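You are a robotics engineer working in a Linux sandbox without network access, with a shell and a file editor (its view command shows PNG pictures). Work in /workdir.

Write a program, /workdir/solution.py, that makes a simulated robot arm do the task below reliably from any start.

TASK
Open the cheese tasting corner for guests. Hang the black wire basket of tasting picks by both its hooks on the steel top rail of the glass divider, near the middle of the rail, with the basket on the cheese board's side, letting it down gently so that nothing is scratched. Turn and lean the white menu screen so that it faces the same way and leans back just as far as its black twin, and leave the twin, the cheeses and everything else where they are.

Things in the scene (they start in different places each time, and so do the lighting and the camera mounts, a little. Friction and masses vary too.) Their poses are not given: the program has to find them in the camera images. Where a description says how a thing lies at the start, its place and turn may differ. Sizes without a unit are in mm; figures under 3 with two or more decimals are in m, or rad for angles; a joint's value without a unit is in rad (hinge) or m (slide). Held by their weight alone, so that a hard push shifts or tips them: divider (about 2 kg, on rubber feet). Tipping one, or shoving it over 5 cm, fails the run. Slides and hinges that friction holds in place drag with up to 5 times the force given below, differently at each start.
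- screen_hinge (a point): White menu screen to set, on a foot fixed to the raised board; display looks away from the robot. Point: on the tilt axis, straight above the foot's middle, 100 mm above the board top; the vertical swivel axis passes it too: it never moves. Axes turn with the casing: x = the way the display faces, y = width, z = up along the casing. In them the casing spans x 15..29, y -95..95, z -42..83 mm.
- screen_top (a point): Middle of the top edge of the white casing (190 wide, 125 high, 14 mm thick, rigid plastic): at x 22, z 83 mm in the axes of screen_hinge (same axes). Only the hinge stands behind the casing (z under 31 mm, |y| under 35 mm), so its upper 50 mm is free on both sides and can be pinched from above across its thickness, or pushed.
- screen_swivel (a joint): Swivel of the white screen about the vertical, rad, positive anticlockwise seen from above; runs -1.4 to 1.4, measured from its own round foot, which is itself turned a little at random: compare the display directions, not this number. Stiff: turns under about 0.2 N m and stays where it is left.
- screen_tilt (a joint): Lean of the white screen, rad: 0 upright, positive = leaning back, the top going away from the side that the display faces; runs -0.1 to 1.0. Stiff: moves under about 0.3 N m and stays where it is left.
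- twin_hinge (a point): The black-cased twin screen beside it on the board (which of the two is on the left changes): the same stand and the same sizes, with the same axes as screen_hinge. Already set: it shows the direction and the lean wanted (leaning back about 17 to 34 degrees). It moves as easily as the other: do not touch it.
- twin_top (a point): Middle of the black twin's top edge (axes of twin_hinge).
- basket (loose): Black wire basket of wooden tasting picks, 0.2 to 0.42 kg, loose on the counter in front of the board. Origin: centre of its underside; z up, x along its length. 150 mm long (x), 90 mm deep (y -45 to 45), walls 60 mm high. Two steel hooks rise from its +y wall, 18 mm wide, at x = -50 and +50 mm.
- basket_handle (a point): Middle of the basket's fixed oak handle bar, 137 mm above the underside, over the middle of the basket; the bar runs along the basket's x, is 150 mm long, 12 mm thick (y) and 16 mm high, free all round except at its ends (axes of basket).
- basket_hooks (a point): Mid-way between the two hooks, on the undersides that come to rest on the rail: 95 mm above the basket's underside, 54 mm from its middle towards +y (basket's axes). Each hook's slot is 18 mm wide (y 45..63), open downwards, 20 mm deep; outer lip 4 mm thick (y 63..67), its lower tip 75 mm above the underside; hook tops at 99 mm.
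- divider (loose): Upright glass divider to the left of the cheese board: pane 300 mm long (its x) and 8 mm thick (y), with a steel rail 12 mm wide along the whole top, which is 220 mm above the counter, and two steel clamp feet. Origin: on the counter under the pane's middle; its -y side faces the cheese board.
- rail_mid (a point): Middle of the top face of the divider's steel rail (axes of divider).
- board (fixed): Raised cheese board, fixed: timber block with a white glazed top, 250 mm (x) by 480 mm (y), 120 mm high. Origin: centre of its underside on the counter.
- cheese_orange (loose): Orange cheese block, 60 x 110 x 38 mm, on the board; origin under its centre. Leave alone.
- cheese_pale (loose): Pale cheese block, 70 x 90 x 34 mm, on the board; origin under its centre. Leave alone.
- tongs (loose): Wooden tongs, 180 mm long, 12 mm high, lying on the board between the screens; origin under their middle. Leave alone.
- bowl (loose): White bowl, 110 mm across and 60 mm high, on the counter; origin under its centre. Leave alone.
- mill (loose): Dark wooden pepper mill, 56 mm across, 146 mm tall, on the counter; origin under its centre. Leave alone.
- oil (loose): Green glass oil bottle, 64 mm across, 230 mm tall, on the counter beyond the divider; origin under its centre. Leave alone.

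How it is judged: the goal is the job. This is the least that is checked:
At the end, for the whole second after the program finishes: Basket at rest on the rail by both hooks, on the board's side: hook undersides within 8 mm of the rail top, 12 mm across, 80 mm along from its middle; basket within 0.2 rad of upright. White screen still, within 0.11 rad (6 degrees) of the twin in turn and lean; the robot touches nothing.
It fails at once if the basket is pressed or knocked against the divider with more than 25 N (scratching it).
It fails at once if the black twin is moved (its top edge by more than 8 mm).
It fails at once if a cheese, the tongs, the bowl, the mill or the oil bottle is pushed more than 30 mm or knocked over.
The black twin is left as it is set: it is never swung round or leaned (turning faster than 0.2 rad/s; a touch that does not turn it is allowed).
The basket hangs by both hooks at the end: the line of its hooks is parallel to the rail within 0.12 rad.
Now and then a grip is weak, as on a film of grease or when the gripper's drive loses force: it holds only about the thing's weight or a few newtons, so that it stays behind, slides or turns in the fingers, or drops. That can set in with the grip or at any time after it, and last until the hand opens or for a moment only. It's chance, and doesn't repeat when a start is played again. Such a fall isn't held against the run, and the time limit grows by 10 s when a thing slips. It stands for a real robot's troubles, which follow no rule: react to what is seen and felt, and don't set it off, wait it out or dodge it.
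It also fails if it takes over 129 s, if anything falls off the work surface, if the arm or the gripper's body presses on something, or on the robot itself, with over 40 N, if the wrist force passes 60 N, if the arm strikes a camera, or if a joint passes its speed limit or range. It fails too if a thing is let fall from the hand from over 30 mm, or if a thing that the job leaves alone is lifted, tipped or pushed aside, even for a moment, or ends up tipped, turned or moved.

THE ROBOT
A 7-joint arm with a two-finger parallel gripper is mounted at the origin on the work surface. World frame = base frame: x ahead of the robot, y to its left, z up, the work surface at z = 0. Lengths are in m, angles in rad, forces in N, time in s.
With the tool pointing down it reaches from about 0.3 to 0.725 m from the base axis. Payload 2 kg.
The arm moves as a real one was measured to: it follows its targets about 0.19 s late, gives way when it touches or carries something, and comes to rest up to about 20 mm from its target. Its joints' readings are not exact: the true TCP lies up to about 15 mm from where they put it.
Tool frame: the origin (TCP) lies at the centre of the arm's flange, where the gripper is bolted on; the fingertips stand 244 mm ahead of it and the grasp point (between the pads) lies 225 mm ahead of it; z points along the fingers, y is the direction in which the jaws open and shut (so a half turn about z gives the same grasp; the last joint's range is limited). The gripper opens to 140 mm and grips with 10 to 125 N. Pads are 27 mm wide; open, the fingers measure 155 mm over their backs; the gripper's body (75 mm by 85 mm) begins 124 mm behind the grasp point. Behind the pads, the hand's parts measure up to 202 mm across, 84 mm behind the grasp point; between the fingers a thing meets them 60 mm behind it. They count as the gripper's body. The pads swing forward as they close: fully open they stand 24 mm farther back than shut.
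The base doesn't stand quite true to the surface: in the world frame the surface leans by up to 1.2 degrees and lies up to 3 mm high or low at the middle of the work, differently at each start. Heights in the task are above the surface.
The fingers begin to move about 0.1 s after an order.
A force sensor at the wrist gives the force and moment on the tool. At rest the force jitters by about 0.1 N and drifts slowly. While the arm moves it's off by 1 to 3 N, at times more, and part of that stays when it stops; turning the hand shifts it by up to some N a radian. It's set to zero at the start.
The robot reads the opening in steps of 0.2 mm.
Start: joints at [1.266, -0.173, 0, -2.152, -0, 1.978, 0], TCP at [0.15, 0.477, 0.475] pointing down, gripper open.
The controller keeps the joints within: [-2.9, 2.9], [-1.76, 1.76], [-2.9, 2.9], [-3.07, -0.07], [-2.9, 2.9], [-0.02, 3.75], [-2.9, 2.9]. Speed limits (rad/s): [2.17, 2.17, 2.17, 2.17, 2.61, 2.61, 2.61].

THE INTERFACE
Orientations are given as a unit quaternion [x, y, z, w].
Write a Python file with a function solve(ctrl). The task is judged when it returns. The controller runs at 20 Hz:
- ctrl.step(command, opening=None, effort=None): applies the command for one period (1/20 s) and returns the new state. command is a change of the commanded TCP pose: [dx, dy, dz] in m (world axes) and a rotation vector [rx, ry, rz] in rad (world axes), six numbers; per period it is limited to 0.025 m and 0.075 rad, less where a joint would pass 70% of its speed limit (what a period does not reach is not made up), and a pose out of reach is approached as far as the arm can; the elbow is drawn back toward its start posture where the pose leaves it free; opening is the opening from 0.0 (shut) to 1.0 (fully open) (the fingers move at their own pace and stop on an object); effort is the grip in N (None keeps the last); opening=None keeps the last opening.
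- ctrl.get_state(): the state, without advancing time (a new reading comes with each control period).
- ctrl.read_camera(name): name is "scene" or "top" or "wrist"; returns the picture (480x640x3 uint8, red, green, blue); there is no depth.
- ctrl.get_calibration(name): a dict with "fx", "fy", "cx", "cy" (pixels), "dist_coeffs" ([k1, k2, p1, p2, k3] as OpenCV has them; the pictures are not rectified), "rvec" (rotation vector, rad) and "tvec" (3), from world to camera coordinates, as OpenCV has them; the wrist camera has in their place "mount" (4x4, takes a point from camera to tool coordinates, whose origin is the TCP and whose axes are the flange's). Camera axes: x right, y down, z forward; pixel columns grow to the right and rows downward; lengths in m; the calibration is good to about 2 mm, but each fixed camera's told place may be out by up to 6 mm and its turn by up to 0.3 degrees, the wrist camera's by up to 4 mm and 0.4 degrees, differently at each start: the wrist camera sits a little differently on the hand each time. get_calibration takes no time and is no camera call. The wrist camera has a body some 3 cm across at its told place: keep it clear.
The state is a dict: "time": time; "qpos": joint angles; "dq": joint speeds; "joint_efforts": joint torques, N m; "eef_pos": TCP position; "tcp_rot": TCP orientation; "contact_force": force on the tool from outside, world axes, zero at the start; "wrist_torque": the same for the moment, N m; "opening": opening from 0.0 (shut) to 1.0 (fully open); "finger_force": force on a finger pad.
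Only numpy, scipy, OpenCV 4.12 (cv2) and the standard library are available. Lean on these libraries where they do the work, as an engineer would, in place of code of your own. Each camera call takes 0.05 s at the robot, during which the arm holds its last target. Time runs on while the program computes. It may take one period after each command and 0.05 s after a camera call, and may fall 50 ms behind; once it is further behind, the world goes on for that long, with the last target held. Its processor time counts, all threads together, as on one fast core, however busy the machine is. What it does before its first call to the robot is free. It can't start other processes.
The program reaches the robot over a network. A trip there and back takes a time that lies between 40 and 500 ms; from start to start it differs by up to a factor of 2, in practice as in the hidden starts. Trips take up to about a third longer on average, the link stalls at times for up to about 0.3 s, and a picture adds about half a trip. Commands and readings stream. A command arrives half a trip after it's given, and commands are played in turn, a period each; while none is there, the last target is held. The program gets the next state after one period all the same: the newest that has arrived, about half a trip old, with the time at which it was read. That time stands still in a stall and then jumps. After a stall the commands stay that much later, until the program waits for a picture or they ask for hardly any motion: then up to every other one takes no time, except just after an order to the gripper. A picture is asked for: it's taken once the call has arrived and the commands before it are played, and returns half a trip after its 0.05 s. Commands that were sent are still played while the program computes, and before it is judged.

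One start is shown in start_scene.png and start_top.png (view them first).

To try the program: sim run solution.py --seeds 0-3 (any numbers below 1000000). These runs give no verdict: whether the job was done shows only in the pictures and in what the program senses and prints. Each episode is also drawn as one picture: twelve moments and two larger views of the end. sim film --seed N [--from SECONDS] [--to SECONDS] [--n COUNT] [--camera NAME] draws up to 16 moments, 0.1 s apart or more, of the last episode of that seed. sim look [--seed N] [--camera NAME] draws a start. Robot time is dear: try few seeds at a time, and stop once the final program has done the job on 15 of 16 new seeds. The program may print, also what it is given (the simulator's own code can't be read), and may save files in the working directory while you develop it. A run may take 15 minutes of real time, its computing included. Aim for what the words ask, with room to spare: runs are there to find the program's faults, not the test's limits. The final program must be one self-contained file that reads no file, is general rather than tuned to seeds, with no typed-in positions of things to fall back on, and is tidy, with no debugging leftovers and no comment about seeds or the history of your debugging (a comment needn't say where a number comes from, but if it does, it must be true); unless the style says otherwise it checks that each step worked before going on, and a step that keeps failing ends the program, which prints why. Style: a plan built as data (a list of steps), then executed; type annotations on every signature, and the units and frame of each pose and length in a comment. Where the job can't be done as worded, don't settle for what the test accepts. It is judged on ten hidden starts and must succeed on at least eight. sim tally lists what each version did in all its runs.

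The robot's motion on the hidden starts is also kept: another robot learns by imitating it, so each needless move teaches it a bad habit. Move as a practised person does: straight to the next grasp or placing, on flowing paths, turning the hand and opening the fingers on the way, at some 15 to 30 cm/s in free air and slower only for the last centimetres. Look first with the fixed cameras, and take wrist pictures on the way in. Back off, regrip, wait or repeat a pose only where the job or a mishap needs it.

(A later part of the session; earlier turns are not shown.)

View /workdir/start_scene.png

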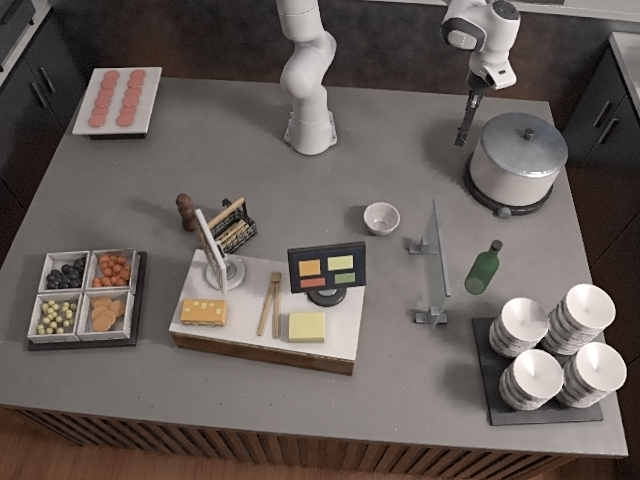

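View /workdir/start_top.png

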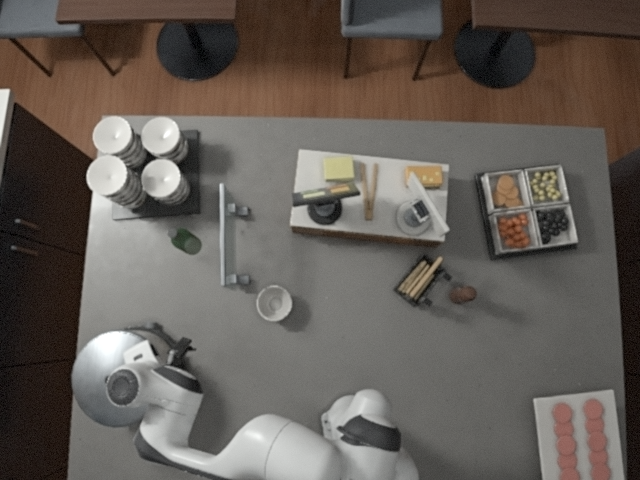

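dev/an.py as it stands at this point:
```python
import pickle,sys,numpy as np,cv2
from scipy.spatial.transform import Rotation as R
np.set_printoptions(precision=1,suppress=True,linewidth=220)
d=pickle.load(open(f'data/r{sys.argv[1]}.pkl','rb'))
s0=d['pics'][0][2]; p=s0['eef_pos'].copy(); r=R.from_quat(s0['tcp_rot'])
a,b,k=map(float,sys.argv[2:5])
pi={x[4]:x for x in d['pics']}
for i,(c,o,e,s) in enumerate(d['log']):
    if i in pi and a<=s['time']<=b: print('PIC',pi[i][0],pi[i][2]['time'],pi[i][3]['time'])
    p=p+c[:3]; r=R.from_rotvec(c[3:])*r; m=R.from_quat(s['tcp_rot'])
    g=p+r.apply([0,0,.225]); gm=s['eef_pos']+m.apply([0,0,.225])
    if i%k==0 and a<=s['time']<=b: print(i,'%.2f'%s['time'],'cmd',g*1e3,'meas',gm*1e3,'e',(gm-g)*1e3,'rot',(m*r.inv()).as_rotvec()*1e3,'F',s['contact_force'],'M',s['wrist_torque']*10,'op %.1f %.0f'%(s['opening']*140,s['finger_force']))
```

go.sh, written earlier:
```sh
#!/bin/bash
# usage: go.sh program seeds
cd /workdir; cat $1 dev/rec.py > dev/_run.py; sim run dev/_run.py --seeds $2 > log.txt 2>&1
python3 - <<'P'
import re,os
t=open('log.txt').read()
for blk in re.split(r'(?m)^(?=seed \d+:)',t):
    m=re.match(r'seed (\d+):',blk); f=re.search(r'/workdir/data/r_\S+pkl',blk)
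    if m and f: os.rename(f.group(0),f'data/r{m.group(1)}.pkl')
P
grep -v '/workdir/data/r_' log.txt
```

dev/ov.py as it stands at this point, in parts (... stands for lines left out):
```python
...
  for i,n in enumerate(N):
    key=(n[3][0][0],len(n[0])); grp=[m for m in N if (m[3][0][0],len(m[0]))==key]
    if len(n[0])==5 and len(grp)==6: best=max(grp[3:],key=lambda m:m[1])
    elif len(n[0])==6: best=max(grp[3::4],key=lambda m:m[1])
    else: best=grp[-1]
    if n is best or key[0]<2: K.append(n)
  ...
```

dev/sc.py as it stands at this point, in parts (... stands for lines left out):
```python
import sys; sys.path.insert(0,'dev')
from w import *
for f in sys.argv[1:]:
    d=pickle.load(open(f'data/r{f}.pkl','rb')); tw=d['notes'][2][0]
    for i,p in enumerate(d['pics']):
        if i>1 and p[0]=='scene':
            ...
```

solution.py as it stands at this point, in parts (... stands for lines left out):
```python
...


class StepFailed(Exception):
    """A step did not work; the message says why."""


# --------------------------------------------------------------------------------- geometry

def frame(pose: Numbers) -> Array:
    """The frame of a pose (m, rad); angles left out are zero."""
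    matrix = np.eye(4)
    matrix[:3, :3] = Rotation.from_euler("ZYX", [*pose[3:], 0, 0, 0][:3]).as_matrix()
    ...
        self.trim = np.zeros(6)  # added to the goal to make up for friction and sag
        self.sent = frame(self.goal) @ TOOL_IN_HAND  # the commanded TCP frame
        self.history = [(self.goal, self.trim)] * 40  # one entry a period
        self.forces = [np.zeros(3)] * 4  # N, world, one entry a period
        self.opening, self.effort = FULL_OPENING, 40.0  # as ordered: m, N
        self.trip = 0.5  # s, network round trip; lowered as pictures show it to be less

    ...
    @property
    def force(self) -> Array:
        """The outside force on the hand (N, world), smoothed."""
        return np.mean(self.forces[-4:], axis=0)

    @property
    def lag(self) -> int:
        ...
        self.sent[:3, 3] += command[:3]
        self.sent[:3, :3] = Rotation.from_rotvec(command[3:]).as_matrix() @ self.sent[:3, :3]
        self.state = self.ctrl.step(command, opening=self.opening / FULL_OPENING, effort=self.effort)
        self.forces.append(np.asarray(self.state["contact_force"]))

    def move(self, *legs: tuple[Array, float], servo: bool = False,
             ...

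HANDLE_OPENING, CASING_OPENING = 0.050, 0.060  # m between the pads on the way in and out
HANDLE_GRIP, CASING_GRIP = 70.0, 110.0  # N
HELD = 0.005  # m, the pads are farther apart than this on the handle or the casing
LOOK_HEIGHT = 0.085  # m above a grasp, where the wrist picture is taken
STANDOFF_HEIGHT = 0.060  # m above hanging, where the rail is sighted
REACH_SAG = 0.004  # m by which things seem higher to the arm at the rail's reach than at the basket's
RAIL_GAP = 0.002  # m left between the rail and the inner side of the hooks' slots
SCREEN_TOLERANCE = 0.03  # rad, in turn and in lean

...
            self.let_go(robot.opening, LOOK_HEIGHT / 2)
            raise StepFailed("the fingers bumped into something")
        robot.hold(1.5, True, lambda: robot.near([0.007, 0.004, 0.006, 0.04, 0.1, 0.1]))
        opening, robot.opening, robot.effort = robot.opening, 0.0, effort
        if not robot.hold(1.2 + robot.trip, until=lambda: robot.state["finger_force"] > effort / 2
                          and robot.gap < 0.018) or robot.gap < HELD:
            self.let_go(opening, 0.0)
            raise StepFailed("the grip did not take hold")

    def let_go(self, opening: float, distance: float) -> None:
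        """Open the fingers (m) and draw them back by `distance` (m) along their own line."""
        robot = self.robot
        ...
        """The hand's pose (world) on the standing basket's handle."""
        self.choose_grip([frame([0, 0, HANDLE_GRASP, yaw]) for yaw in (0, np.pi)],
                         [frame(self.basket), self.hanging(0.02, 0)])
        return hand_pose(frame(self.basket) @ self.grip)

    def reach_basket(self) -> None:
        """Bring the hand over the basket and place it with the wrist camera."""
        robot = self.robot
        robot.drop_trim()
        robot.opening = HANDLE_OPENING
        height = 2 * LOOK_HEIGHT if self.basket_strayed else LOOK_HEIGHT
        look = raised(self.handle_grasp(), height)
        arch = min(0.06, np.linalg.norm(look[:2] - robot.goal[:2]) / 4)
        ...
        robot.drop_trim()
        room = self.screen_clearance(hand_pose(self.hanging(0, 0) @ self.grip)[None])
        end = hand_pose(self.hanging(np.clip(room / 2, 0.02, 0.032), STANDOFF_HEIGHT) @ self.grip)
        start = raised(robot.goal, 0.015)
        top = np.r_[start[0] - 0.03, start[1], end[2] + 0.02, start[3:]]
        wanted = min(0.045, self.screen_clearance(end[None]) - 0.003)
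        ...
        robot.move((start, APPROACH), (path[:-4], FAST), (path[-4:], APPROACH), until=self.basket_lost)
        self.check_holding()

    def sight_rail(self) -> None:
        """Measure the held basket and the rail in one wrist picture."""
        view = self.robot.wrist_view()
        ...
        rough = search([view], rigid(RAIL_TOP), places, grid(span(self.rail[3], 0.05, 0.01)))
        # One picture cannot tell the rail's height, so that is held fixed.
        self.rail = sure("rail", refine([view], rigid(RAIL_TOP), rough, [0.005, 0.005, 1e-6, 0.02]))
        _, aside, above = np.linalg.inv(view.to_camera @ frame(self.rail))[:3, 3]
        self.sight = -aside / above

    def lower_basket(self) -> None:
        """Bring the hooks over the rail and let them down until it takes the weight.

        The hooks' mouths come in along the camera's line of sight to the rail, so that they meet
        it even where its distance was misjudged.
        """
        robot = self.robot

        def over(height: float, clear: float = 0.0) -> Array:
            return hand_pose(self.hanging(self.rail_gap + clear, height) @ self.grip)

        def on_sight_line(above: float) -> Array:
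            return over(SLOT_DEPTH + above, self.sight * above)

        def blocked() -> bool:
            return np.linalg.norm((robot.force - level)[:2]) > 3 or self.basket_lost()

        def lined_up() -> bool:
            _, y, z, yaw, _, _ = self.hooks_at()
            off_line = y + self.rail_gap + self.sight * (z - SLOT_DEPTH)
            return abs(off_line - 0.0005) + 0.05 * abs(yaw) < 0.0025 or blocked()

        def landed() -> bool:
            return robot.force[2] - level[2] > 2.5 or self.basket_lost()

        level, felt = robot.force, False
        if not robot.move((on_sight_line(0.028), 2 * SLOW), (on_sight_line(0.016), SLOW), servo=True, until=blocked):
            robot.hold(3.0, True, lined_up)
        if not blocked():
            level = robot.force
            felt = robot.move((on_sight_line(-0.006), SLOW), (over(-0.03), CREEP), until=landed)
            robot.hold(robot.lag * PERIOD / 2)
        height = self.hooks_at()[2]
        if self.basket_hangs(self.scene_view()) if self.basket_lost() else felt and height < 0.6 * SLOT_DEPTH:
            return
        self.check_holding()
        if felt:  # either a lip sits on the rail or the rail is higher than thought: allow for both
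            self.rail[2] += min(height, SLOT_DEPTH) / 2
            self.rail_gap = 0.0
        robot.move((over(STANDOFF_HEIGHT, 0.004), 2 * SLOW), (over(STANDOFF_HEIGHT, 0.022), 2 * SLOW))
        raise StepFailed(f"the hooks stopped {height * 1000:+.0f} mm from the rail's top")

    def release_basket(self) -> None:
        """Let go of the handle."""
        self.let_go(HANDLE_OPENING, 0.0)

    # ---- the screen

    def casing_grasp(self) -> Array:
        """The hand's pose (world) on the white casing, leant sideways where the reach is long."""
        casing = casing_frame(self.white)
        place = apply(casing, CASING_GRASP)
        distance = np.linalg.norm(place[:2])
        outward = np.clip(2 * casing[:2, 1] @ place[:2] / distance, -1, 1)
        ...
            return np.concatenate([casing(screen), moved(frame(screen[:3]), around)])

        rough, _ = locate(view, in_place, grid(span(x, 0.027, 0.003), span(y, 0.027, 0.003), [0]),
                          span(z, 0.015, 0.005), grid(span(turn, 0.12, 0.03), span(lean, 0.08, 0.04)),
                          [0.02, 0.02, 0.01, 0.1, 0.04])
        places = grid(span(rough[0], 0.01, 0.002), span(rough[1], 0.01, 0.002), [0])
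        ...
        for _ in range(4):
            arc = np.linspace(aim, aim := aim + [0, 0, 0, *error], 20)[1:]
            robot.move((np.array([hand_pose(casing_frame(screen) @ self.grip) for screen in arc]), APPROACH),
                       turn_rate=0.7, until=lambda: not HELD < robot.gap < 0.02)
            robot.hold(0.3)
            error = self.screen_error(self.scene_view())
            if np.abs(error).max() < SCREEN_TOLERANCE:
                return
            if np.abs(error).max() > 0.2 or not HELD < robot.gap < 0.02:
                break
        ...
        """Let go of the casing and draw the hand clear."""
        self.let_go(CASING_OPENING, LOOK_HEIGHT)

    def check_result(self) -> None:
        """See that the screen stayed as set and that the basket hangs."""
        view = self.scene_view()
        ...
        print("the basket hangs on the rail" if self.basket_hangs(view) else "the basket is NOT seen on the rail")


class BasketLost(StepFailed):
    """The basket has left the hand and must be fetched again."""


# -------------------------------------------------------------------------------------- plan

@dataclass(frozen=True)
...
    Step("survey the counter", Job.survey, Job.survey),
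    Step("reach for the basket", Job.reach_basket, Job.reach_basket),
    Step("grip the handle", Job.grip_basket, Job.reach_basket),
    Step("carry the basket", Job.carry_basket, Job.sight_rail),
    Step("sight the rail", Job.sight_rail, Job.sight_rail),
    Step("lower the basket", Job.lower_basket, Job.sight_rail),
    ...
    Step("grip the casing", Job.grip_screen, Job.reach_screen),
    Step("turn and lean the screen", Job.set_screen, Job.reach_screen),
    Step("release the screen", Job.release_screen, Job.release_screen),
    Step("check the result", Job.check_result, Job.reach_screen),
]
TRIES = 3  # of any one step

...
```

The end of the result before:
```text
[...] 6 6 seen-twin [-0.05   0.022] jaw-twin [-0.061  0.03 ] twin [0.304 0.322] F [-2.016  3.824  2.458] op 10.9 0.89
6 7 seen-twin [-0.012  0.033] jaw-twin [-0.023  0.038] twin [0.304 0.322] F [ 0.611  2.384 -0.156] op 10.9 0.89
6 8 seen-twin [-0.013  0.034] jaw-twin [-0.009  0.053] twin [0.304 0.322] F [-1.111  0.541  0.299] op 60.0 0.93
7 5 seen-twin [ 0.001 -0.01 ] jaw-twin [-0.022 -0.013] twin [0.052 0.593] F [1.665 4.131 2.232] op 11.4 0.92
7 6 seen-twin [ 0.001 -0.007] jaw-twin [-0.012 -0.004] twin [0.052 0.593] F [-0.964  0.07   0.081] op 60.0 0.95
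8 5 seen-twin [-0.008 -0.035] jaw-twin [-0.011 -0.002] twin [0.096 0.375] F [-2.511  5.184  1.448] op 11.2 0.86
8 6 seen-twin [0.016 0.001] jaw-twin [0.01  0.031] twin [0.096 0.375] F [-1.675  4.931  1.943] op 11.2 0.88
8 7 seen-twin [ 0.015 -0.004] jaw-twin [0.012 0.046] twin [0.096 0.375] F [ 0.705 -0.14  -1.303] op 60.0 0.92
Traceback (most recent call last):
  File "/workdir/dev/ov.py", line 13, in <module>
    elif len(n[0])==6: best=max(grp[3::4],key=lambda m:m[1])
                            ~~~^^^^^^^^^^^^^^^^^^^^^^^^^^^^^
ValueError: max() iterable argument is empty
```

```bash
cd /workdir; python3 - <<'E'
s=open('dev/ov.py').read()
s=s.replace("elif len(n[0])==6:","elif len(n[0])==6 and len(grp)>3:"); open('dev/ov.py','w').write(s)
s=open('dev/sc.py').read().replace("d['notes'][2][0]","d['notes'][3][0]"); open('dev/sc.py','w').write(s)
E
V=1 python3 dev/ov.py 6 | grep -v '^\[[01]'; python3 dev/an.py 6 13 28 4 | cut -c1-190
```

View /workdir/m1.png

```text
seed 6
[2] [ 0.0043 -0.0088  0.0132 -0.0255  0.0063  0.0115] 0.63 moved [-0.      0.      0.0003  0.0001 -0.0007 -0.0001]
[3] [ 0.0014 -0.0006 -0.0051 -0.0042 -0.0123 -0.005 ] 0.67 moved [-0.     -0.     -0.0002 -0.0005  0.0013  0.0031]
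[3] [ 0.5381  0.4117  0.2436 -0.0386] 0.63 moved [-0.0009  0.      0.0069  0.0053]
[4] [ 0.0014 -0.0007 -0.005  -0.005  -0.0114 -0.0041] 0.64 moved [-0.     -0.     -0.0001 -0.0029 -0.0002  0.0073]
[4] [ 0.5395  0.4099  0.2436 -0.0407] 0.6 moved [ 0.0015 -0.0003 -0.      0.0078]
[5] [ 0.6471 -0.1931  0.2266  0.2905  0.3563] 0.66 moved [-0.0009  0.0001 -0.0019  0.9372  0.2701]
[6] [ 0.6433 -0.1878  0.22    0.2541  0.3441] 0.89 moved [0.0017 0.001  0.     0.0052 0.0339]
[7] [ 0.6433 -0.1879  0.22    0.2912  0.3548] 0.89 moved [0.0016 0.0011 0.     0.005  0.0328]
[8] [ 0.6434 -0.1878  0.22    0.2905  0.3563] 0.93 moved [0.0015 0.0011 0.     0.0034 0.0297]
[8] [ 0.5363  0.3683  0.1297 -0.0304 -0.0307  0.0784] 0.87 moved [ 0.0031  0.0066 -0.0017 -0.0297 -0.0307  0.0784]
204 13.01 cmd [537.  329.6 321.7] meas [514.7 310.8 310.8] e [-22.3 -18.9 -10.9] rot [  9.3   6.7 -67.2] F [-2.9 -1.  -3. ] M [ 0.9 -0.4  0.5] op 10.0 69
PIC wrist 13.05 13.8
208 14.08 cmd [537.1 330.2 321.8] meas [531.  331.7 310.3] e [ -6.1   1.5 -11.5] rot [ 12.4  15.2 -20.7] F [-2.5 -1.8 -2.9] M [-0.4 -0.7  0.3] op 10.0 69
212 14.30 cmd [538.4 338.4 323.6] meas [531.  331.6 310.3] e [ -7.5  -6.7 -13.4] rot [ 15.3  16.4 -24.8] F [-2.4 -1.6 -2.9] M [-0.4 -0.7  0.3] op 10.0 69
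216 14.49 cmd [540.1 348.3 324.8] meas [531.  331.6 310.3] e [ -9.1 -16.7 -14.6] rot [ 18.6  17.8 -29.6] F [-2.2 -1.6 -2.6] M [-0.3 -0.7  0.3] op 10.0 69
220 14.70 cmd [540.4 351.2 320.1] meas [530.9 332.4 310.7] e [ -9.5 -18.8  -9.4] rot [ 18.3  17.9 -29. ] F [-2.1 -2.2 -2.7] M [-1.1 -0.8  0.3] op 10.0 69
224 14.88 cmd [540.8 352.4 314.8] meas [530.8 338.4 312.6] e [-10.  -14.   -2.2] rot [ 17.3  17.7 -17.7] F [-2.4 -1.3 -2.4] M [-0.5 -0.7  0.5] op 10.0 69
228 15.09 cmd [541.6 352.2 313.6] meas [531.8 348.9 313.7] e [-9.7 -3.3  0.1] rot [16.  16.1  3.9] F [-2.4 -1.1 -2.2] M [ 0.5 -0.5  0.4] op 10.0 69
232 15.30 cmd [541.7 352.3 313.4] meas [532.3 352.6 308.8] e [-9.4  0.3 -4.6] rot [12.6 20.5 10.3] F [-2.5 -1.4 -2.7] M [-0.1 -0.5  0.3] op 10.0 69
236 15.48 cmd [541.8 353.5 309.3] meas [532.5 352.  304.2] e [-9.2 -1.5 -5.1] rot [ 7.9 25.9  9.2] F [-2.7 -1.1 -3. ] M [ 0.2 -1.   0.4] op 10.0 69
240 15.70 cmd [541.8 355.1 303.5] meas [533.2 350.8 302.5] e [-8.6 -4.3 -1. ] rot [ 5.1 27.3  7.1] F [-2.5 -0.8 -2.6] M [ 0.3 -1.1  0.5] op 10.0 69
244 15.90 cmd [541.9 356.7 297.8] meas [533.4 350.4 302.5] e [-8.5 -6.3  4.7] rot [ 4.  26.6  6.5] F [-2.2 -1.  -2.8] M [ 0.3 -1.1  0.4] op 10.0 69
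248 16.09 cmd [541.9 358.1 292.4] meas [533.  350.9 300.6] e [-9.  -7.1  8.2] rot [ 1.7 28.6  7.6] F [-2.7 -0.8 -2.3] M [ 0.4 -1.   0.5] op 10.0 69
252 16.30 cmd [542.  358.3 289.4] meas [532.2 351.9 295.6] e [-9.7 -6.4  6.2] rot [-2.9 34.5  9.5] F [-2.6 -1.8 -2.7] M [ 0.4 -1.   0.4] op 10.0 69
256 16.50 cmd [541.9 358.2 287. ] meas [533.4 354.  290.5] e [-8.5 -4.2  3.5] rot [-4.  35.4 11.1] F [-2.3 -1.2 -2.8] M [ 0.5 -1.3  0.3] op 10.0 69
260 16.69 cmd [541.9 358.1 284.6] meas [534.7 355.9 285.9] e [-7.3 -2.2  1.4] rot [-4.3 35.  12.4] F [-1.8 -1.5 -2.9] M [ 0.7 -1.4  0.3] op 10.0 69
264 16.89 cmd [541.9 358.  282.2] meas [535.1 356.3 282.6] e [-6.8 -1.7  0.4] rot [-5.2 34.8 12.6] F [-2.2 -1.3 -2.6] M [ 0.6 -1.2  0.3] op 10.0 69
268 17.05 cmd [541.9 357.9 279.8] meas [535.5 356.3 282.2] e [-6.5 -1.7  2.4] rot [-5.2 33.8 12.2] F [-2.6 -1.5 -1. ] M [1.2 0.5 0.5] op 10.0 69
272 17.30 cmd [541.9 357.8 277.4] meas [536.  356.4 281.8] e [-5.9 -1.4  4.4] rot [-5.1 32.  12. ] F [-3.2 -1.5  0.9] M [1.2 3.  1. ] op 10.0 69
276 17.50 cmd [541.9 357.8 276.8] meas [536.3 356.5 281.6] e [-5.6 -1.3  4.8] rot [-4.9 31.  12. ] F [-2.8 -1.4  1.5] M [1.5 3.8 1. ] op 10.0 69
280 17.68 cmd [541.9 357.8 276.9] meas [536.5 356.5 281.3] e [-5.4 -1.3  4.4] rot [-5.  30.4 11.8] F [-3.3 -1.6  2.6] M [1.4 5.9 1.5] op 10.0 70
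284 17.87 cmd [541.9 357.5 282.9] meas [536.7 356.5 281. ] e [-5.2 -1.  -1.9] rot [-5.1 29.8 11.6] F [-3.4 -2.   3.8] M [1.8 7.2 1.4] op 10.0 70
288 18.08 cmd [541.9 357.  294.8] meas [537.2 356.7 280.8] e [ -4.7  -0.3 -14. ] rot [-4.8 28.3 11.6] F [-3.7 -2.   4.6] M [1.7 8.  1.6] op 10.0 70
292 18.29 cmd [541.9 356.4 306.8] meas [537.2 356.7 280.7] e [ -4.7   0.3 -26. ] rot [-5.2 28.  11.6] F [-3.5 -2.   4.7] M [1.9 8.3 1.7] op 10.0 70
296 18.49 cmd [541.9 355.9 318.7] meas [537.2 356.8 281. ] e [ -4.7   0.9 -37.7] rot [-5.3 27.4 11.7] F [-3.6 -1.4  3.1] M [3.2 7.  1.3] op 10.0 70
300 18.70 cmd [541.8 355.3 330.7] meas [537.3 357.  282.5] e [ -4.6   1.7 -48.3] rot [-4.7 25.1 12. ] F [-2.8 -1.  -1.6] M [1.9 1.  0.5] op 10.0 69
304 18.88 cmd [541.8 353.8 341.7] meas [539.9 356.9 285.7] e [ -1.9   3.1 -56. ] rot [-1.9 19.   9.6] F [-2.6 -1.3 -3.5] M [ 0.6 -1.   0.4] op 10.0 69
308 19.08 cmd [541.4 344.6 344.6] meas [541.8 356.8 296.2] e [  0.4  12.2 -48.4] rot [ 0.8 13.9  7.9] F [-2.6 -1.  -2.6] M [ 0.5 -0.8  0.4] op 10.0 69
312 19.30 cmd [541.1 337.1 344.6] meas [541.6 356.3 310.6] e [  0.5  19.1 -34. ] rot [ 1.2 12.5  7.4] F [-2.1 -0.8 -2.8] M [ 0.6 -0.7  0.4] op 10.0 69
316 19.50 cmd [541.1 336.7 344.6] meas [541.  355.1 323.2] e [ -0.1  18.4 -21.3] rot [ 1.  11.9  6.3] F [-2.6 -0.7 -2.7] M [ 0.5 -0.2  0.4] op 10.0 69
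320 19.68 cmd [541.1 336.7 344.6] meas [542.2 352.  329.9] e [  1.1  15.2 -14.6] rot [ 0.5 10.   1.3] F [-2.2 -0.8 -2.3] M [ 1.2 -0.6  0.3] op 10.0 69
PIC wrist 19.6833 20.325
324 20.65 cmd [540.2 337.7 343.5] meas [546.2 342.7 332.8] e [  6.    4.9 -10.8] rot [ -4.8   6.7 -14.4] F [-2.5 -0.9 -2.7] M [ 0.6 -0.3  0.5] op 10.0 69
328 20.85 cmd [534.6 343.8 337.5] meas [546.1 342.7 332.8] e [11.6 -1.1 -4.7] rot [-12.9   3.  -15.8] F [-2.5 -1.  -2.7] M [ 0.6 -0.4  0.5] op 10.0 69
332 21.02 cmd [530.9 348.3 330.9] meas [546.2 342.7 332.8] e [15.2 -5.6  1.9] rot [-18.2   0.6 -16.8] F [-2.6 -0.8 -2.7] M [ 0.7 -0.3  0.5] op 10.0 69
336 21.25 cmd [530.9 349.6 325.1] meas [545.6 342.3 331.8] e [14.7 -7.3  6.7] rot [-19.6   2.3 -16.8] F [-2.2 -0.7 -2.6] M [ 0.8 -0.7  0.4] op 10.0 69
340 21.45 cmd [530.9 351.9 321.8] meas [540.5 342.3 326.8] e [ 9.5 -9.6  5. ] rot [-25.4  12.6 -12.7] F [-2.4 -1.1 -2.2] M [ 0.5 -1.   0.5] op 10.0 69
344 21.64 cmd [531.6 355.5 321.6] meas [534.4 344.6 320.8] e [  2.8 -10.9  -0.8] rot [-28.4  22.5  -3.5] F [-2.3 -1.  -2.4] M [ 1.1 -0.7  0.3] op 10.0 69
348 21.84 cmd [532.5 358.  321.5] meas [533.5 345.8 314.9] e [  1.  -12.1  -6.6] rot [-28.7  23.4   2.3] F [-2.3 -1.1 -2.6] M [ 0.9 -1.1  0.3] op 10.0 69
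352 22.02 cmd [533.1 360.5 321.3] meas [533.2 346.6 311.6] e [  0.1 -13.9  -9.7] rot [-28.8  23.9   6.1] F [-2.4 -1.2 -3. ] M [ 0.7 -1.2  0.4] op 10.0 69
356 22.25 cmd [534.2 363.  320.6] meas [532.  349.1 311.5] e [ -2.2 -13.9  -9.1] rot [-27.9  23.4  14.5] F [-2.4 -1.  -2.6] M [ 1.1 -1.1  0.4] op 10.0 69
360 22.44 cmd [535.8 364.1 320.1] meas [531.2 350.5 311.5] e [ -4.6 -13.6  -8.6] rot [-27.5  23.2  22.7] F [-2.7 -1.2 -2.6] M [ 0.9 -1.   0.4] op 10.0 69
364 22.65 cmd [537.2 365.4 319.7] meas [530.6 351.7 311.5] e [ -6.6 -13.8  -8.2] rot [-26.9  23.1  29.9] F [-2.5 -1.  -3.2] M [ 0.8 -0.9  0.4] op 10.0 69
368 22.85 cmd [538.9 366.5 319.2] meas [530.1 352.8 311.6] e [ -8.8 -13.7  -7.6] rot [-26.3  22.7  37.2] F [-2.6 -1.2 -2.9] M [ 1.  -0.9  0.4] op 10.0 69
372 23.05 cmd [540.7 367.2 318.7] meas [530.2 353.1 311.5] e [-10.5 -14.   -7.1] rot [-26.   22.3  38.6] F [-2.6 -1.2 -2.4] M [ 0.8 -1.   0.4] op 10.0 69
376 23.22 cmd [542.1 368.1 318.4] meas [530.4 353.5 310.7] e [-11.7 -14.6  -7.7] rot [-25.9  22.5  37.1] F [-2.4 -1.5 -2.4] M [ 0.8 -1.1  0.3] op 10.0 69
380 23.43 cmd [543.5 368.7 318.6] meas [531.1 354.2 309.2] e [-12.4 -14.5  -9.4] rot [-26.3  23.1  32.4] F [-2.8 -1.4 -2.5] M [ 0.8 -1.   0.4] op 10.0 69
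384 23.64 cmd [544.4 368.8 319. ] meas [532.7 355.3 308.5] e [-11.7 -13.6 -10.5] rot [-26.   22.5  27.4] F [-2.3 -1.4 -2.2] M [ 0.8 -1.1  0.3] op 10.0 69
388 23.82 cmd [544.6 368.9 319.1] meas [534.4 356.4 308.2] e [-10.2 -12.5 -10.9] rot [-25.2  21.2  24.5] F [-2.6 -1.1 -2.6] M [ 0.8 -1.   0.5] op 10.0 69
392 24.05 cmd [544.6 369.5 316.1] meas [536.5 357.8 308.2] e [ -8.1 -11.6  -8. ] rot [-23.9  19.2  22.8] F [-2.1 -1.5 -2.9] M [ 0.7 -1.   0.3] op 10.0 69
396 24.25 cmd [544.7 370.6 310.3] meas [537.9 358.7 308.5] e [ -6.7 -11.9  -1.8] rot [-22.8  17.4  22.7] F [-2.4 -1.5 -2.8] M [ 0.7 -0.9  0.3] op 10.0 69
400 24.44 cmd [544.7 371.8 304.4] meas [538.4 359.1 308.6] e [ -6.3 -12.7   4.1] rot [-22.4  16.9  22.6] F [-2.4 -1.7 -2.8] M [ 0.6 -1.   0.3] op 10.0 69
404 24.63 cmd [544.8 372.9 298.7] meas [538.4 359.1 307. ] e [ -6.4 -13.9   8.3] rot [-23.6  18.9  22.6] F [-2.4 -1.  -2.5] M [ 0.7 -1.   0.3] op 10.0 69
408 24.84 cmd [544.8 373.2 295.3] meas [539.2 360.1 302.6] e [ -5.6 -13.1   7.2] rot [-25.1  21.5  22.5] F [-2.5 -1.1 -2.5] M [ 0.8 -1.1  0.3] op 10.0 69
412 25.03 cmd [544.8 373.2 292.9] meas [541.  362.4 297.6] e [ -3.8 -10.8   4.7] rot [-24.9  21.3  22.5] F [-2.6 -1.3 -2.5] M [ 0.9 -1.1  0.4] op 10.0 69
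416 25.25 cmd [544.8 373.1 290.5] meas [541.6 363.2 292.1] e [-3.1 -9.9  1.6] rot [-26.4  23.4  20.6] F [-2.5 -2.1 -2.2] M [-2.5 -1.2  0.1] op 10.0 69
420 25.44 cmd [544.8 373.  288.1] meas [541.7 363.3 288.7] e [-3.1 -9.8  0.5] rot [-26.9  24.2  20.1] F [-2.3 -1.7 -2.4] M [-2.6 -1.1  0. ] op 10.0 69
424 25.64 cmd [544.8 373.  285.7] meas [541.7 363.3 286.3] e [-3.1 -9.7  0.6] rot [-27.   24.3  19.9] F [-2.3 -1.9 -2.7] M [-3.1 -1.2 -0. ] op 10.0 69
428 25.84 cmd [544.8 372.9 283.3] meas [541.7 363.3 283.9] e [-3.  -9.6  0.6] rot [-27.1  24.5  19.8] F [-2.  -2.2 -2.2] M [-3.3 -1.3 -0.1] op 10.0 69
432 26.05 cmd [544.8 372.8 280.9] meas [541.7 363.3 281.3] e [-3.  -9.5  0.4] rot [-27.3  24.7  19.7] F [-2.5 -2.5 -2.4] M [-3.6 -1.1 -0.1] op 10.0 69
436 26.25 cmd [544.8 372.8 278.5] meas [541.7 363.3 278.8] e [-3.  -9.4  0.3] rot [-27.4  24.9  19.7] F [-2.1 -2.4 -2.4] M [-3.7 -1.2 -0.1] op 10.0 69
440 26.43 cmd [544.8 372.7 276.1] meas [541.7 363.3 276.5] e [-3.  -9.4  0.4] rot [-27.5  25.1  19.7] F [-2.4 -2.4 -2.5] M [-3.8 -1.2 -0.1] op 10.0 69
444 26.64 cmd [544.8 372.6 273.7] meas [541.7 363.3 273.9] e [-3.  -9.3  0.2] rot [-27.5  25.2  19.6] F [-2.2 -2.2 -2.4] M [-3.9 -1.2 -0.1] op 10.0 69
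448 26.85 cmd [544.8 372.6 271.3] meas [541.7 363.3 271.4] e [-3.1 -9.3  0. ] rot [-27.6  25.3  19.6] F [-2.5 -2.5 -2. ] M [-3.9 -1.3 -0. ] op 10.0 69
452 27.05 cmd [544.8 372.5 268.9] meas [541.7 363.3 268.9] e [-3.1 -9.2 -0. ] rot [-27.6  25.4  19.7] F [-2.4 -2.8 -2. ] M [-4.2 -1.2 -0.1] op 10.0 69
456 27.25 cmd [544.8 372.4 266.5] meas [541.7 363.3 267.9] e [-3.1 -9.1  1.4] rot [-27.7  25.4  19.6] F [-3.3 -3.6  0.1] M [-5.9  0.8 -0. ] op 10.0 69
460 27.44 cmd [544.8 372.4 265.3] meas [541.7 363.3 267.7] e [-3.  -9.1  2.4] rot [-27.6  25.2  19.6] F [-3.7 -4.2  1.5] M [-7.3  1.8 -0.1] op 10.0 69
464 27.62 cmd [544.2 370.6 265.8] meas [541.8 363.4 267.5] e [-2.4 -7.2  1.7] rot [-22.   20.1  15.6] F [-3.9 -4.7  2.8] M [-8.7  2.8 -0.1] op 10.0 69
468 27.84 cmd [541.8 363.4 267.6] meas [541.9 363.4 267.2] e [ 0.1  0.  -0.3] rot [ 0.2 -0.4 -0.3] F [-4.9 -5.   4.5] M [-10.1   4.1  -0.1] op 10.0 70
```

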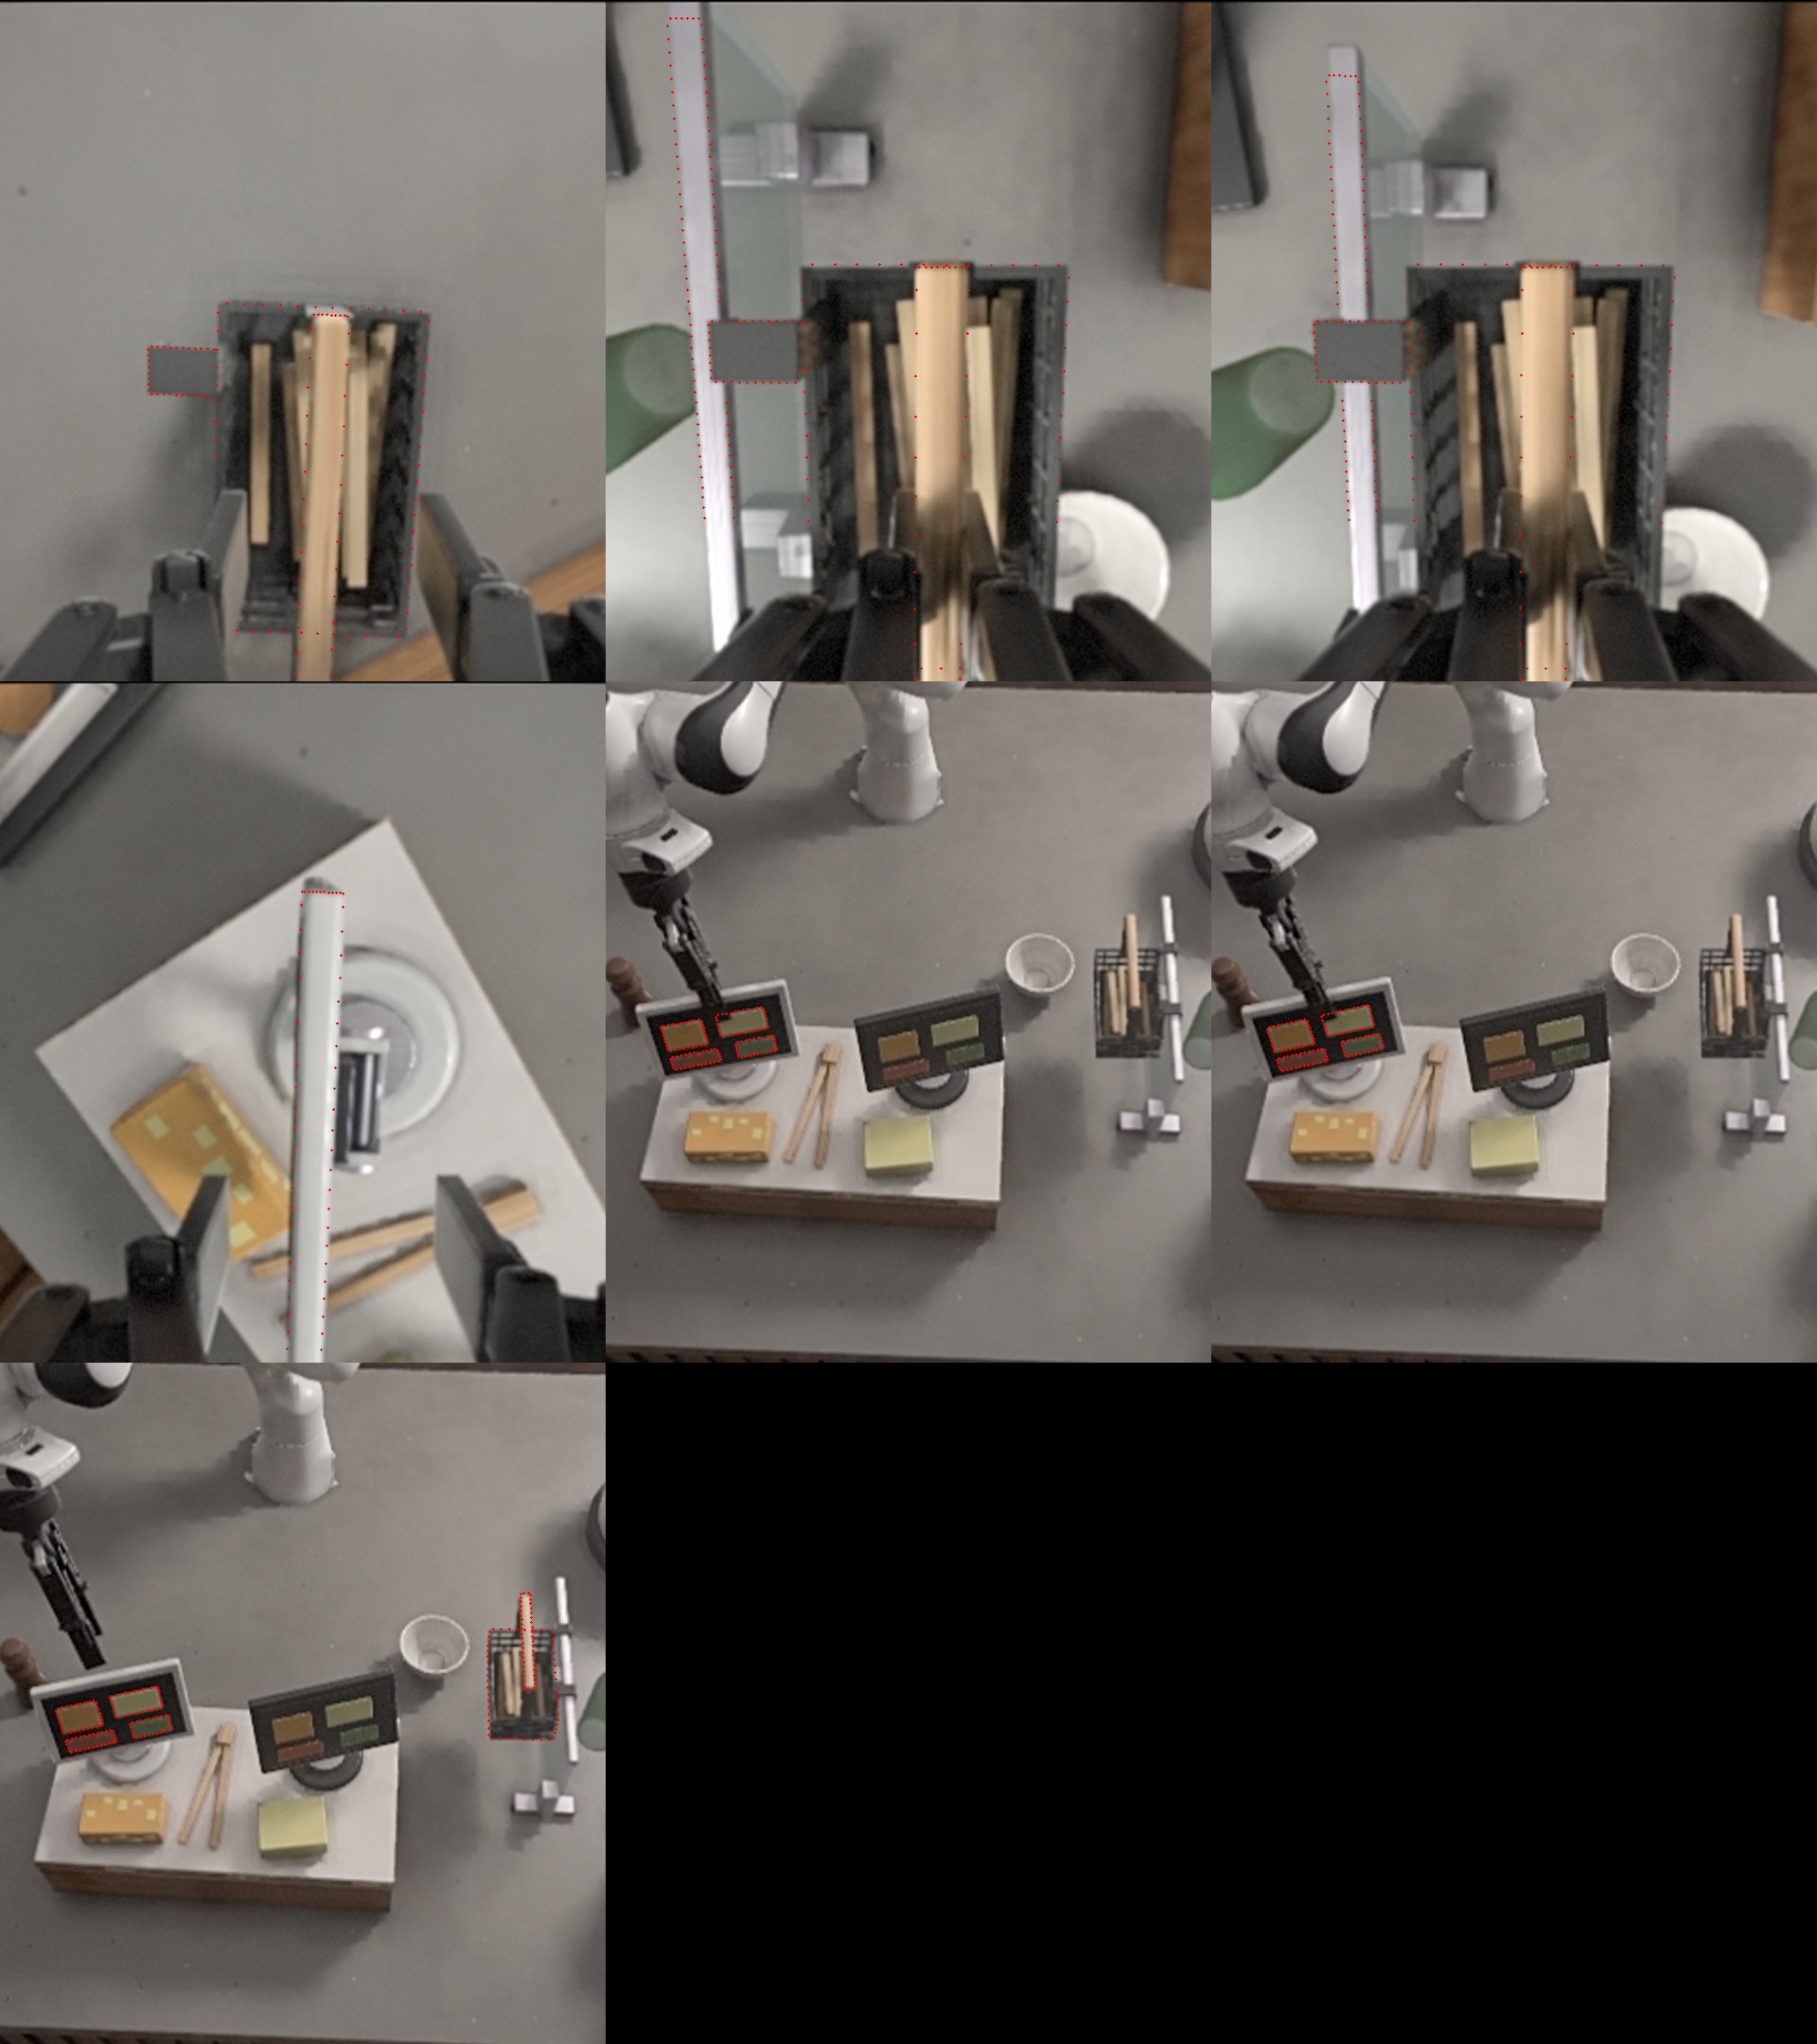

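```bash
cd /workdir; python3 - <<'E'
s=open('solution.py').read()
def rep(a,b):
    global s
    assert s.count(a)==1,(s.count(a),a); s=s.replace(a,b)
def between(a,b,new):
    global s
    i=s.index(a); j=s.index(b,i); s=s[:i]+new+s[j:]
rep('''class BasketLost(StepFailed):
    """The basket has left the hand and must be fetched again."""


''','')
rep('''the message says why."""

''','''the message says why."""


class BasketLost(StepFailed):
    """The basket has left the hand and must be fetched again."""

''')
rep('''        self.forces = [np.zeros(3)] * 4  # N, world, one entry a period
''','''        self.readings = [self.state]  # one state a period
''')
rep('''        return np.mean(self.forces[-4:], axis=0)
''','''        return np.mean([state["contact_force"] for state in self.readings[-4:]], axis=0)

    @property
    def moment(self) -> Array:
        """The outside moment at the wrist (N m, world), smoothed."""
        return np.mean([state["wrist_torque"] for state in self.readings[-4:]], axis=0)

    @property
    def squeeze(self) -> float:
        """The most force on a pad (N) over the last few readings."""
        return max(state["finger_force"] for state in self.readings[-3:])
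''')
rep('''self.forces.append(np.asarray(self.state["contact_force"]))''','self.readings.append(self.state)')
between("        opening, robot.opening, robot.effort = robot.opening, 0.0, effort","    def let_go",'''        opening, robot.effort = robot.opening, effort
        for _ in range(2):  # a grip that closes weakly is taken again on the spot
            robot.opening = 0.0
            robot.hold(1.0 + robot.trip, until=lambda: robot.squeeze > effort / 2 and robot.gap < PRIED)
            on_it = HELD < robot.gap < PRIED
            if on_it and robot.squeeze > effort / 2:
                return
            self.let_go(opening, 0.0)
            if not on_it:
                break
        self.let_go(opening, LOOK_HEIGHT / 2)
        raise StepFailed("the grip did not take hold")

''')
rep("HELD = 0.005  # m, the pads are farther apart than this on the handle or the casing","HELD, PRIED = 0.005, 0.019  # m, limits of the pads' distance when flat on the handle or the casing")
s=s.replace("HELD < robot.gap < 0.02","HELD < robot.gap < PRIED")
rep('''        return hand_pose(frame(self.basket) @ self.grip)
''','''        hand = frame(self.basket) @ self.grip
        # Beside the divider, the hand leans away from it to keep its knuckles off the rail.
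        lean = frame([0, 0, 0, self.rail[3], 0, np.clip(1.0 - self.rail_distance(hand) / 0.1, 0, 0.25)])
        hand[:3, :3] = (lean @ frame([0, 0, 0, -self.rail[3]]) @ hand)[:3, :3]
        return hand_pose(hand)

    def rail_distance(self, hand: Array) -> float:
        """How far (m) a hand frame (world) is from the divider's pane; infinite beyond its ends."""
        along, across, _ = apply(np.linalg.inv(frame(self.rail)), hand[:3, 3])
        return -across if abs(along) < 0.23 else np.inf
''')
rep("height = 2 * LOOK_HEIGHT if","height = 2.5 * LOOK_HEIGHT if")
between("        start = raised(robot.goal, 0.015)","    def sight_rail",'''        grasp = robot.goal
        start = raised(grasp, 0.015) - [0, max(0.0, 0.11 - self.rail_distance(frame(grasp))), 0, 0, 0, 0]
        top = np.r_[start[0] - 0.03, start[1], end[2] + 0.02, start[3:]]
        wanted = min(0.045, self.screen_clearance(end[None]) - 0.003)
        for detour in np.arange(0, 0.25, 0.02):  # m towards the robot
            late = end - [detour, max(0.0, 0.06 - detour / 2), 0, 0, 0, 0]
            path = curve(start, top, top - [detour / 2, 0, 0, 0, 0, 0], late, late, end)
            if self.screen_clearance(path[10::2]) > wanted:
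                break
        if robot.move((start, APPROACH), (path[:-4], FAST), (path[-4:], APPROACH),
                      until=lambda: self.basket_lost() or robot.squeeze < HANDLE_GRIP / 5):
            self.check_holding()
            self.put_back(np.vstack([grasp, path]))
            raise BasketLost("the grip went weak, so the basket was put down again")

    def put_back(self, path: Array) -> None:
        """Take the basket back along the hand poses (world) by which it came, and let go of it."""
        robot = self.robot
        back = path[np.linalg.norm(path - robot.goal, axis=1).argmin()::-1]
        level = robot.force[2]
        robot.move(*((pose, 2 * SLOW if pose[2] < path[0, 2] + 0.06 else 2 * APPROACH) for pose in back),
                   until=lambda: self.basket_lost() or robot.force[2] > max(level, 0) + 5)
        robot.hold(robot.lag * PERIOD)
        self.check_holding()
        self.let_go(HANDLE_OPENING, 0.0)

''')
rep('''        _, aside, above =''','''        self.rail[:3] = apply(frame(self.rail), [self.hooks_at()[0], 0, 0])  # this near the middle will do
        _, aside, above =''')
between("        The hooks' mouths come in","    def release_basket",'''        The hooks' mouths come in along the camera's line of sight to the rail, so that they meet
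        it even where its height was misjudged. Their inner sides just brush it, and feeling that
        proves that the outer lips have gone past it.
        """
        robot = self.robot
        level, moment, brushed = robot.force, robot.moment, False

        def over(height: float, clear: float = 0.0) -> Array:
            return hand_pose(self.hanging(self.rail_gap + clear, height) @ self.grip)

        def on_sight_line(above: float) -> Array:
            return over(SLOT_DEPTH + above, self.sight * above)

        def blocked() -> bool:
            return np.linalg.norm((robot.force - level)[:2]) > 3 or self.basket_lost()

        def lined_up() -> bool:
            _, y, z, yaw, _, _ = self.hooks_at()
            off_line = y + self.rail_gap + self.sight * (z - SLOT_DEPTH)
            return abs(off_line - 0.001) + 0.05 * abs(yaw) < 0.003 or blocked()

        def landed() -> bool:
            nonlocal brushed
            lift = robot.force[2] - level[2]
            brushed |= bool(lift < 1.5 and (moment - robot.moment) @ frame(self.rail)[:3, 0] > 0.12)
            return lift > 2.5 or self.basket_lost()

        felt = False
        if not robot.move((on_sight_line(0.028), 2 * SLOW), (on_sight_line(0.016), SLOW),
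                          servo=True, until=blocked):
            robot.hold(robot.lag * PERIOD, True, blocked)
            robot.hold(2.5, True, lined_up)
        if not blocked():
            level = robot.force
            felt = robot.move((on_sight_line(-0.006), SLOW), (over(-0.03, -0.006 * self.sight), CREEP), until=landed)
            robot.hold(0.2)
        height = self.hooks_at()[2]
        if self.basket_lost():
            if self.basket_hangs(self.scene_view()):
                return
            self.check_holding()
        if felt and height < (SLOT_DEPTH if brushed else SLOT_DEPTH / 4):
            return
        if felt:  # a lip may sit on the rail
            self.rail_gap -= 0.002
        robot.move((over(STANDOFF_HEIGHT, 0.004), 2 * SLOW), (over(STANDOFF_HEIGHT, 0.025), 2 * SLOW))
        raise StepFailed(f"the hooks stopped {height * 1000:+.0f} mm from the rail's top")

''')
rep("RAIL_GAP = 0.002  # m left between","RAIL_GAP = 0.0005  # m left between")
rep("grid(span(turn, 0.12, 0.03), span(lean, 0.08, 0.04))","grid(span(turn, 0.15, 0.03), span(lean, 0.06, 0.06))")
between("    def check_result","# -------------------------------------------------------------------------------------- plan",'''    def check_screen(self) -> None:
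        """See that the screen stayed as set."""
        turn, lean = -self.screen_error(self.scene_view())
        print(f"white screen against its twin: turn {turn:+.3f} rad, lean {lean:+.3f} rad")
        if max(abs(turn), abs(lean)) > 2 * SCREEN_TOLERANCE:
            raise StepFailed("the screen moved on release")

    def check_basket(self) -> None:
        """See that the basket still hangs."""
        if not self.basket_hangs(self.scene_view()):
            raise StepFailed("the basket is not seen on the rail")


''')
rep('''    Step("check the result", Job.check_result, Job.reach_screen),
''','''    Step("check the screen", Job.check_screen, Job.reach_screen),
    Step("check the basket", Job.check_basket, Job.check_basket),
''')
rep("Job.carry_basket, Job.sight_rail)","Job.carry_basket, Job.carry_basket)")
rep("TRIES = 3","TRIES = 4")
open('solution.py','w').write(s)
E
cat > dev/lo.py <<'E'
import pickle,sys,numpy as np
from scipy.spatial.transform import Rotation as R
# side force (from the wrist moment) and lift over the lowering phases
E
dev/go.sh solution.py 6 | grep -v 'done: \(su\|re\|gr\|ca\|si\)';  dev/go.sh solution.py 9-12 | grep -v 'done: \(su\|re\|gr\|ca\|si\)'; python3 dev/sc.py 6 9 10 11 12
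```

```text
seed 6: ran (37.13 s, 1.53 s of it while the program computed)
  peaks (forces smoothed over 0.04 s; joint_speed as a share of its limit): {'wrist_N': 5.36, 'joint_speed': 0.39}
  printed:
     20.0 s  done: lower the basket
       hooks [  4.    1.   -0.6  -3.5   9.5 -21.4] F [-3.2 -2.1  1.9] trip 0.32
     32.5 s  done: turn and lean the screen
    white screen against its twin: turn -0.010 rad, lean +0.014 rad
     34.9 s  done: check the screen
     35.6 s  done: check the basket
seed 6 drawn, picture: /workdir/pics/film_29_6.png
1 run
seed 9: ran (35.85 s, 2.27 s of it while the program computed)
  peaks (forces smoothed over 0.04 s; joint_speed as a share of its limit): {'wrist_N': 5.59, 'joint_speed': 0.39}
  printed:
     19.4 s  done: lower the basket
       hooks [  3.8   0.9  -6.1   0.8   2.5 -26.4] F [-1.6  0.6  0.2] trip 0.33
     31.5 s  done: turn and lean the screen
    white screen against its twin: turn -0.004 rad, lean +0.005 rad
     33.8 s  done: check the screen
     34.4 s  done: check the basket
seed 10: ran (35.81 s, 3.06 s of it while the program computed)
  peaks (forces smoothed over 0.04 s; joint_speed as a share of its limit): {'wrist_N': 4.97, 'joint_speed': 0.48}
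  printed:
     20.1 s  done: lower the basket
       hooks [  4.3   0.8   0.2  -1.6  16.5 -15.7] F [-0.9 -0.5  1.6] trip 0.42
     31.0 s  done: turn and lean the screen
    white screen against its twin: turn +0.009 rad, lean +0.008 rad
     33.6 s  done: check the screen
     34.3 s  done: check the basket
seed 11: ran (40.43 s, 2.61 s of it while the program computed)
  peaks (forces smoothed over 0.04 s; joint_speed as a share of its limit): {'wrist_N': 6.89, 'joint_speed': 0.47}
  printed:
     22.0 s  done: lower the basket
       hooks [  1.5   3.4  -9.2  -5.6   1.1 -28.8] F [-1.6  0.1 -0.3] trip 0.5
     35.1 s  done: turn and lean the screen
    white screen against its twin: turn +0.005 rad, lean +0.002 rad
     37.9 s  done: check the screen
     38.8 s  done: check the basket
seed 12: ran (39.95 s, 2.84 s of it while the program computed)
  peaks (forces smoothed over 0.04 s; joint_speed as a share of its limit): {'wrist_N': 7.56, 'joint_speed': 0.38}
  printed:
     20.4 s  done: lower the basket
       hooks [  3.4  -0.6  -5.9  -0.8   6.9 -30.3] F [-0.9  0.1  1.2] trip 0.43
     35.0 s  done: turn and lean the screen
    white screen against its twin: turn +0.007 rad, lean +0.009 rad
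     37.6 s  done: check the screen
     38.4 s  done: check the basket
seed 9 drawn, picture: /workdir/pics/film_33_9.png
seed 10 drawn, picture: /workdir/pics/film_33_10.png
seed 11 drawn, picture: /workdir/pics/film_33_11.png
seed 12 drawn, picture: /workdir/pics/film_33_12.png
4 run
6 5 seen-twin [-0.047  0.002] jaw-twin [-0.058  0.01 ] twin [0.301 0.342] F [-2.331  4.008  2.702] op 11.2 0.89
6 6 seen-twin [-0.01   0.013] jaw-twin [-0.02   0.018] twin [0.301 0.342] F [ 0.931  2.617 -0.04 ] op 11.2 0.89
6 7 seen-twin [-0.01   0.014] jaw-twin [-0.007  0.033] twin [0.301 0.342] F [-1.276  0.425 -0.035] op 60.0 0.93
9 5 seen-twin [-0.031 -0.006] jaw-twin [-0.036  0.011] twin [0.219 0.398] F [1.609 2.956 1.202] op 11.9 0.94
9 6 seen-twin [-0.004  0.004] jaw-twin [-0.009  0.022] twin [0.219 0.398] F [-0.444  3.684  2.053] op 11.9 0.94
9 7 seen-twin [-0.004  0.005] jaw-twin [-0.007  0.037] twin [0.219 0.398] F [-0.231  0.253  0.557] op 60.0 0.97
10 5 seen-twin [ 0.007 -0.034] jaw-twin [-0.004 -0.001] twin [0.217 0.343] F [1.816 1.245 1.668] op 11.6 0.89
10 6 seen-twin [0.008 0.002] jaw-twin [-0.005  0.034] twin [0.217 0.343] F [1.524 2.085 1.735] op 11.6 0.9
10 7 seen-twin [0.009 0.008] jaw-twin [-0.003  0.044] twin [0.217 0.343] F [-0.084 -0.299 -0.462] op 60.0 0.94
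11 5 seen-twin [-0.005 -0.033] jaw-twin [-0.01  -0.006] twin [0.16  0.503] F [-1.242  4.335  2.66 ] op 11.2 0.93
11 6 seen-twin [ 0.004 -0.001] jaw-twin [-0.     0.027] twin [0.16  0.503] F [-1.374  4.049  2.724] op 11.2 0.94
11 7 seen-twin [0.005 0.002] jaw-twin [0.013 0.044] twin [0.16  0.503] F [-0.261 -0.396 -0.141] op 60.0 0.97
12 5 seen-twin [ 0.032 -0.026] jaw-twin [0.029 0.009] twin [0.041 0.469] F [3.36  3.707 1.084] op 10.9 0.96
12 6 seen-twin [0.033 0.014] jaw-twin [0.027 0.036] twin [0.041 0.469] F [3.401 2.769 1.424] op 10.9 0.96
12 7 seen-twin [0.033 0.014] jaw-twin [0.021 0.036] twin [0.041 0.469] F [4.332 1.384 0.37 ] op 10.9 0.96
12 8 seen-twin [0.008 0.006] jaw-twin [-0.009  0.036] twin [0.041 0.469] F [ 4.955  1.06  -0.376] op 10.9 0.96
12 9 seen-twin [0.007 0.009] jaw-twin [-0.021  0.042] twin [0.041 0.469] F [-0.413 -0.234  0.043] op 60.0 0.98
```

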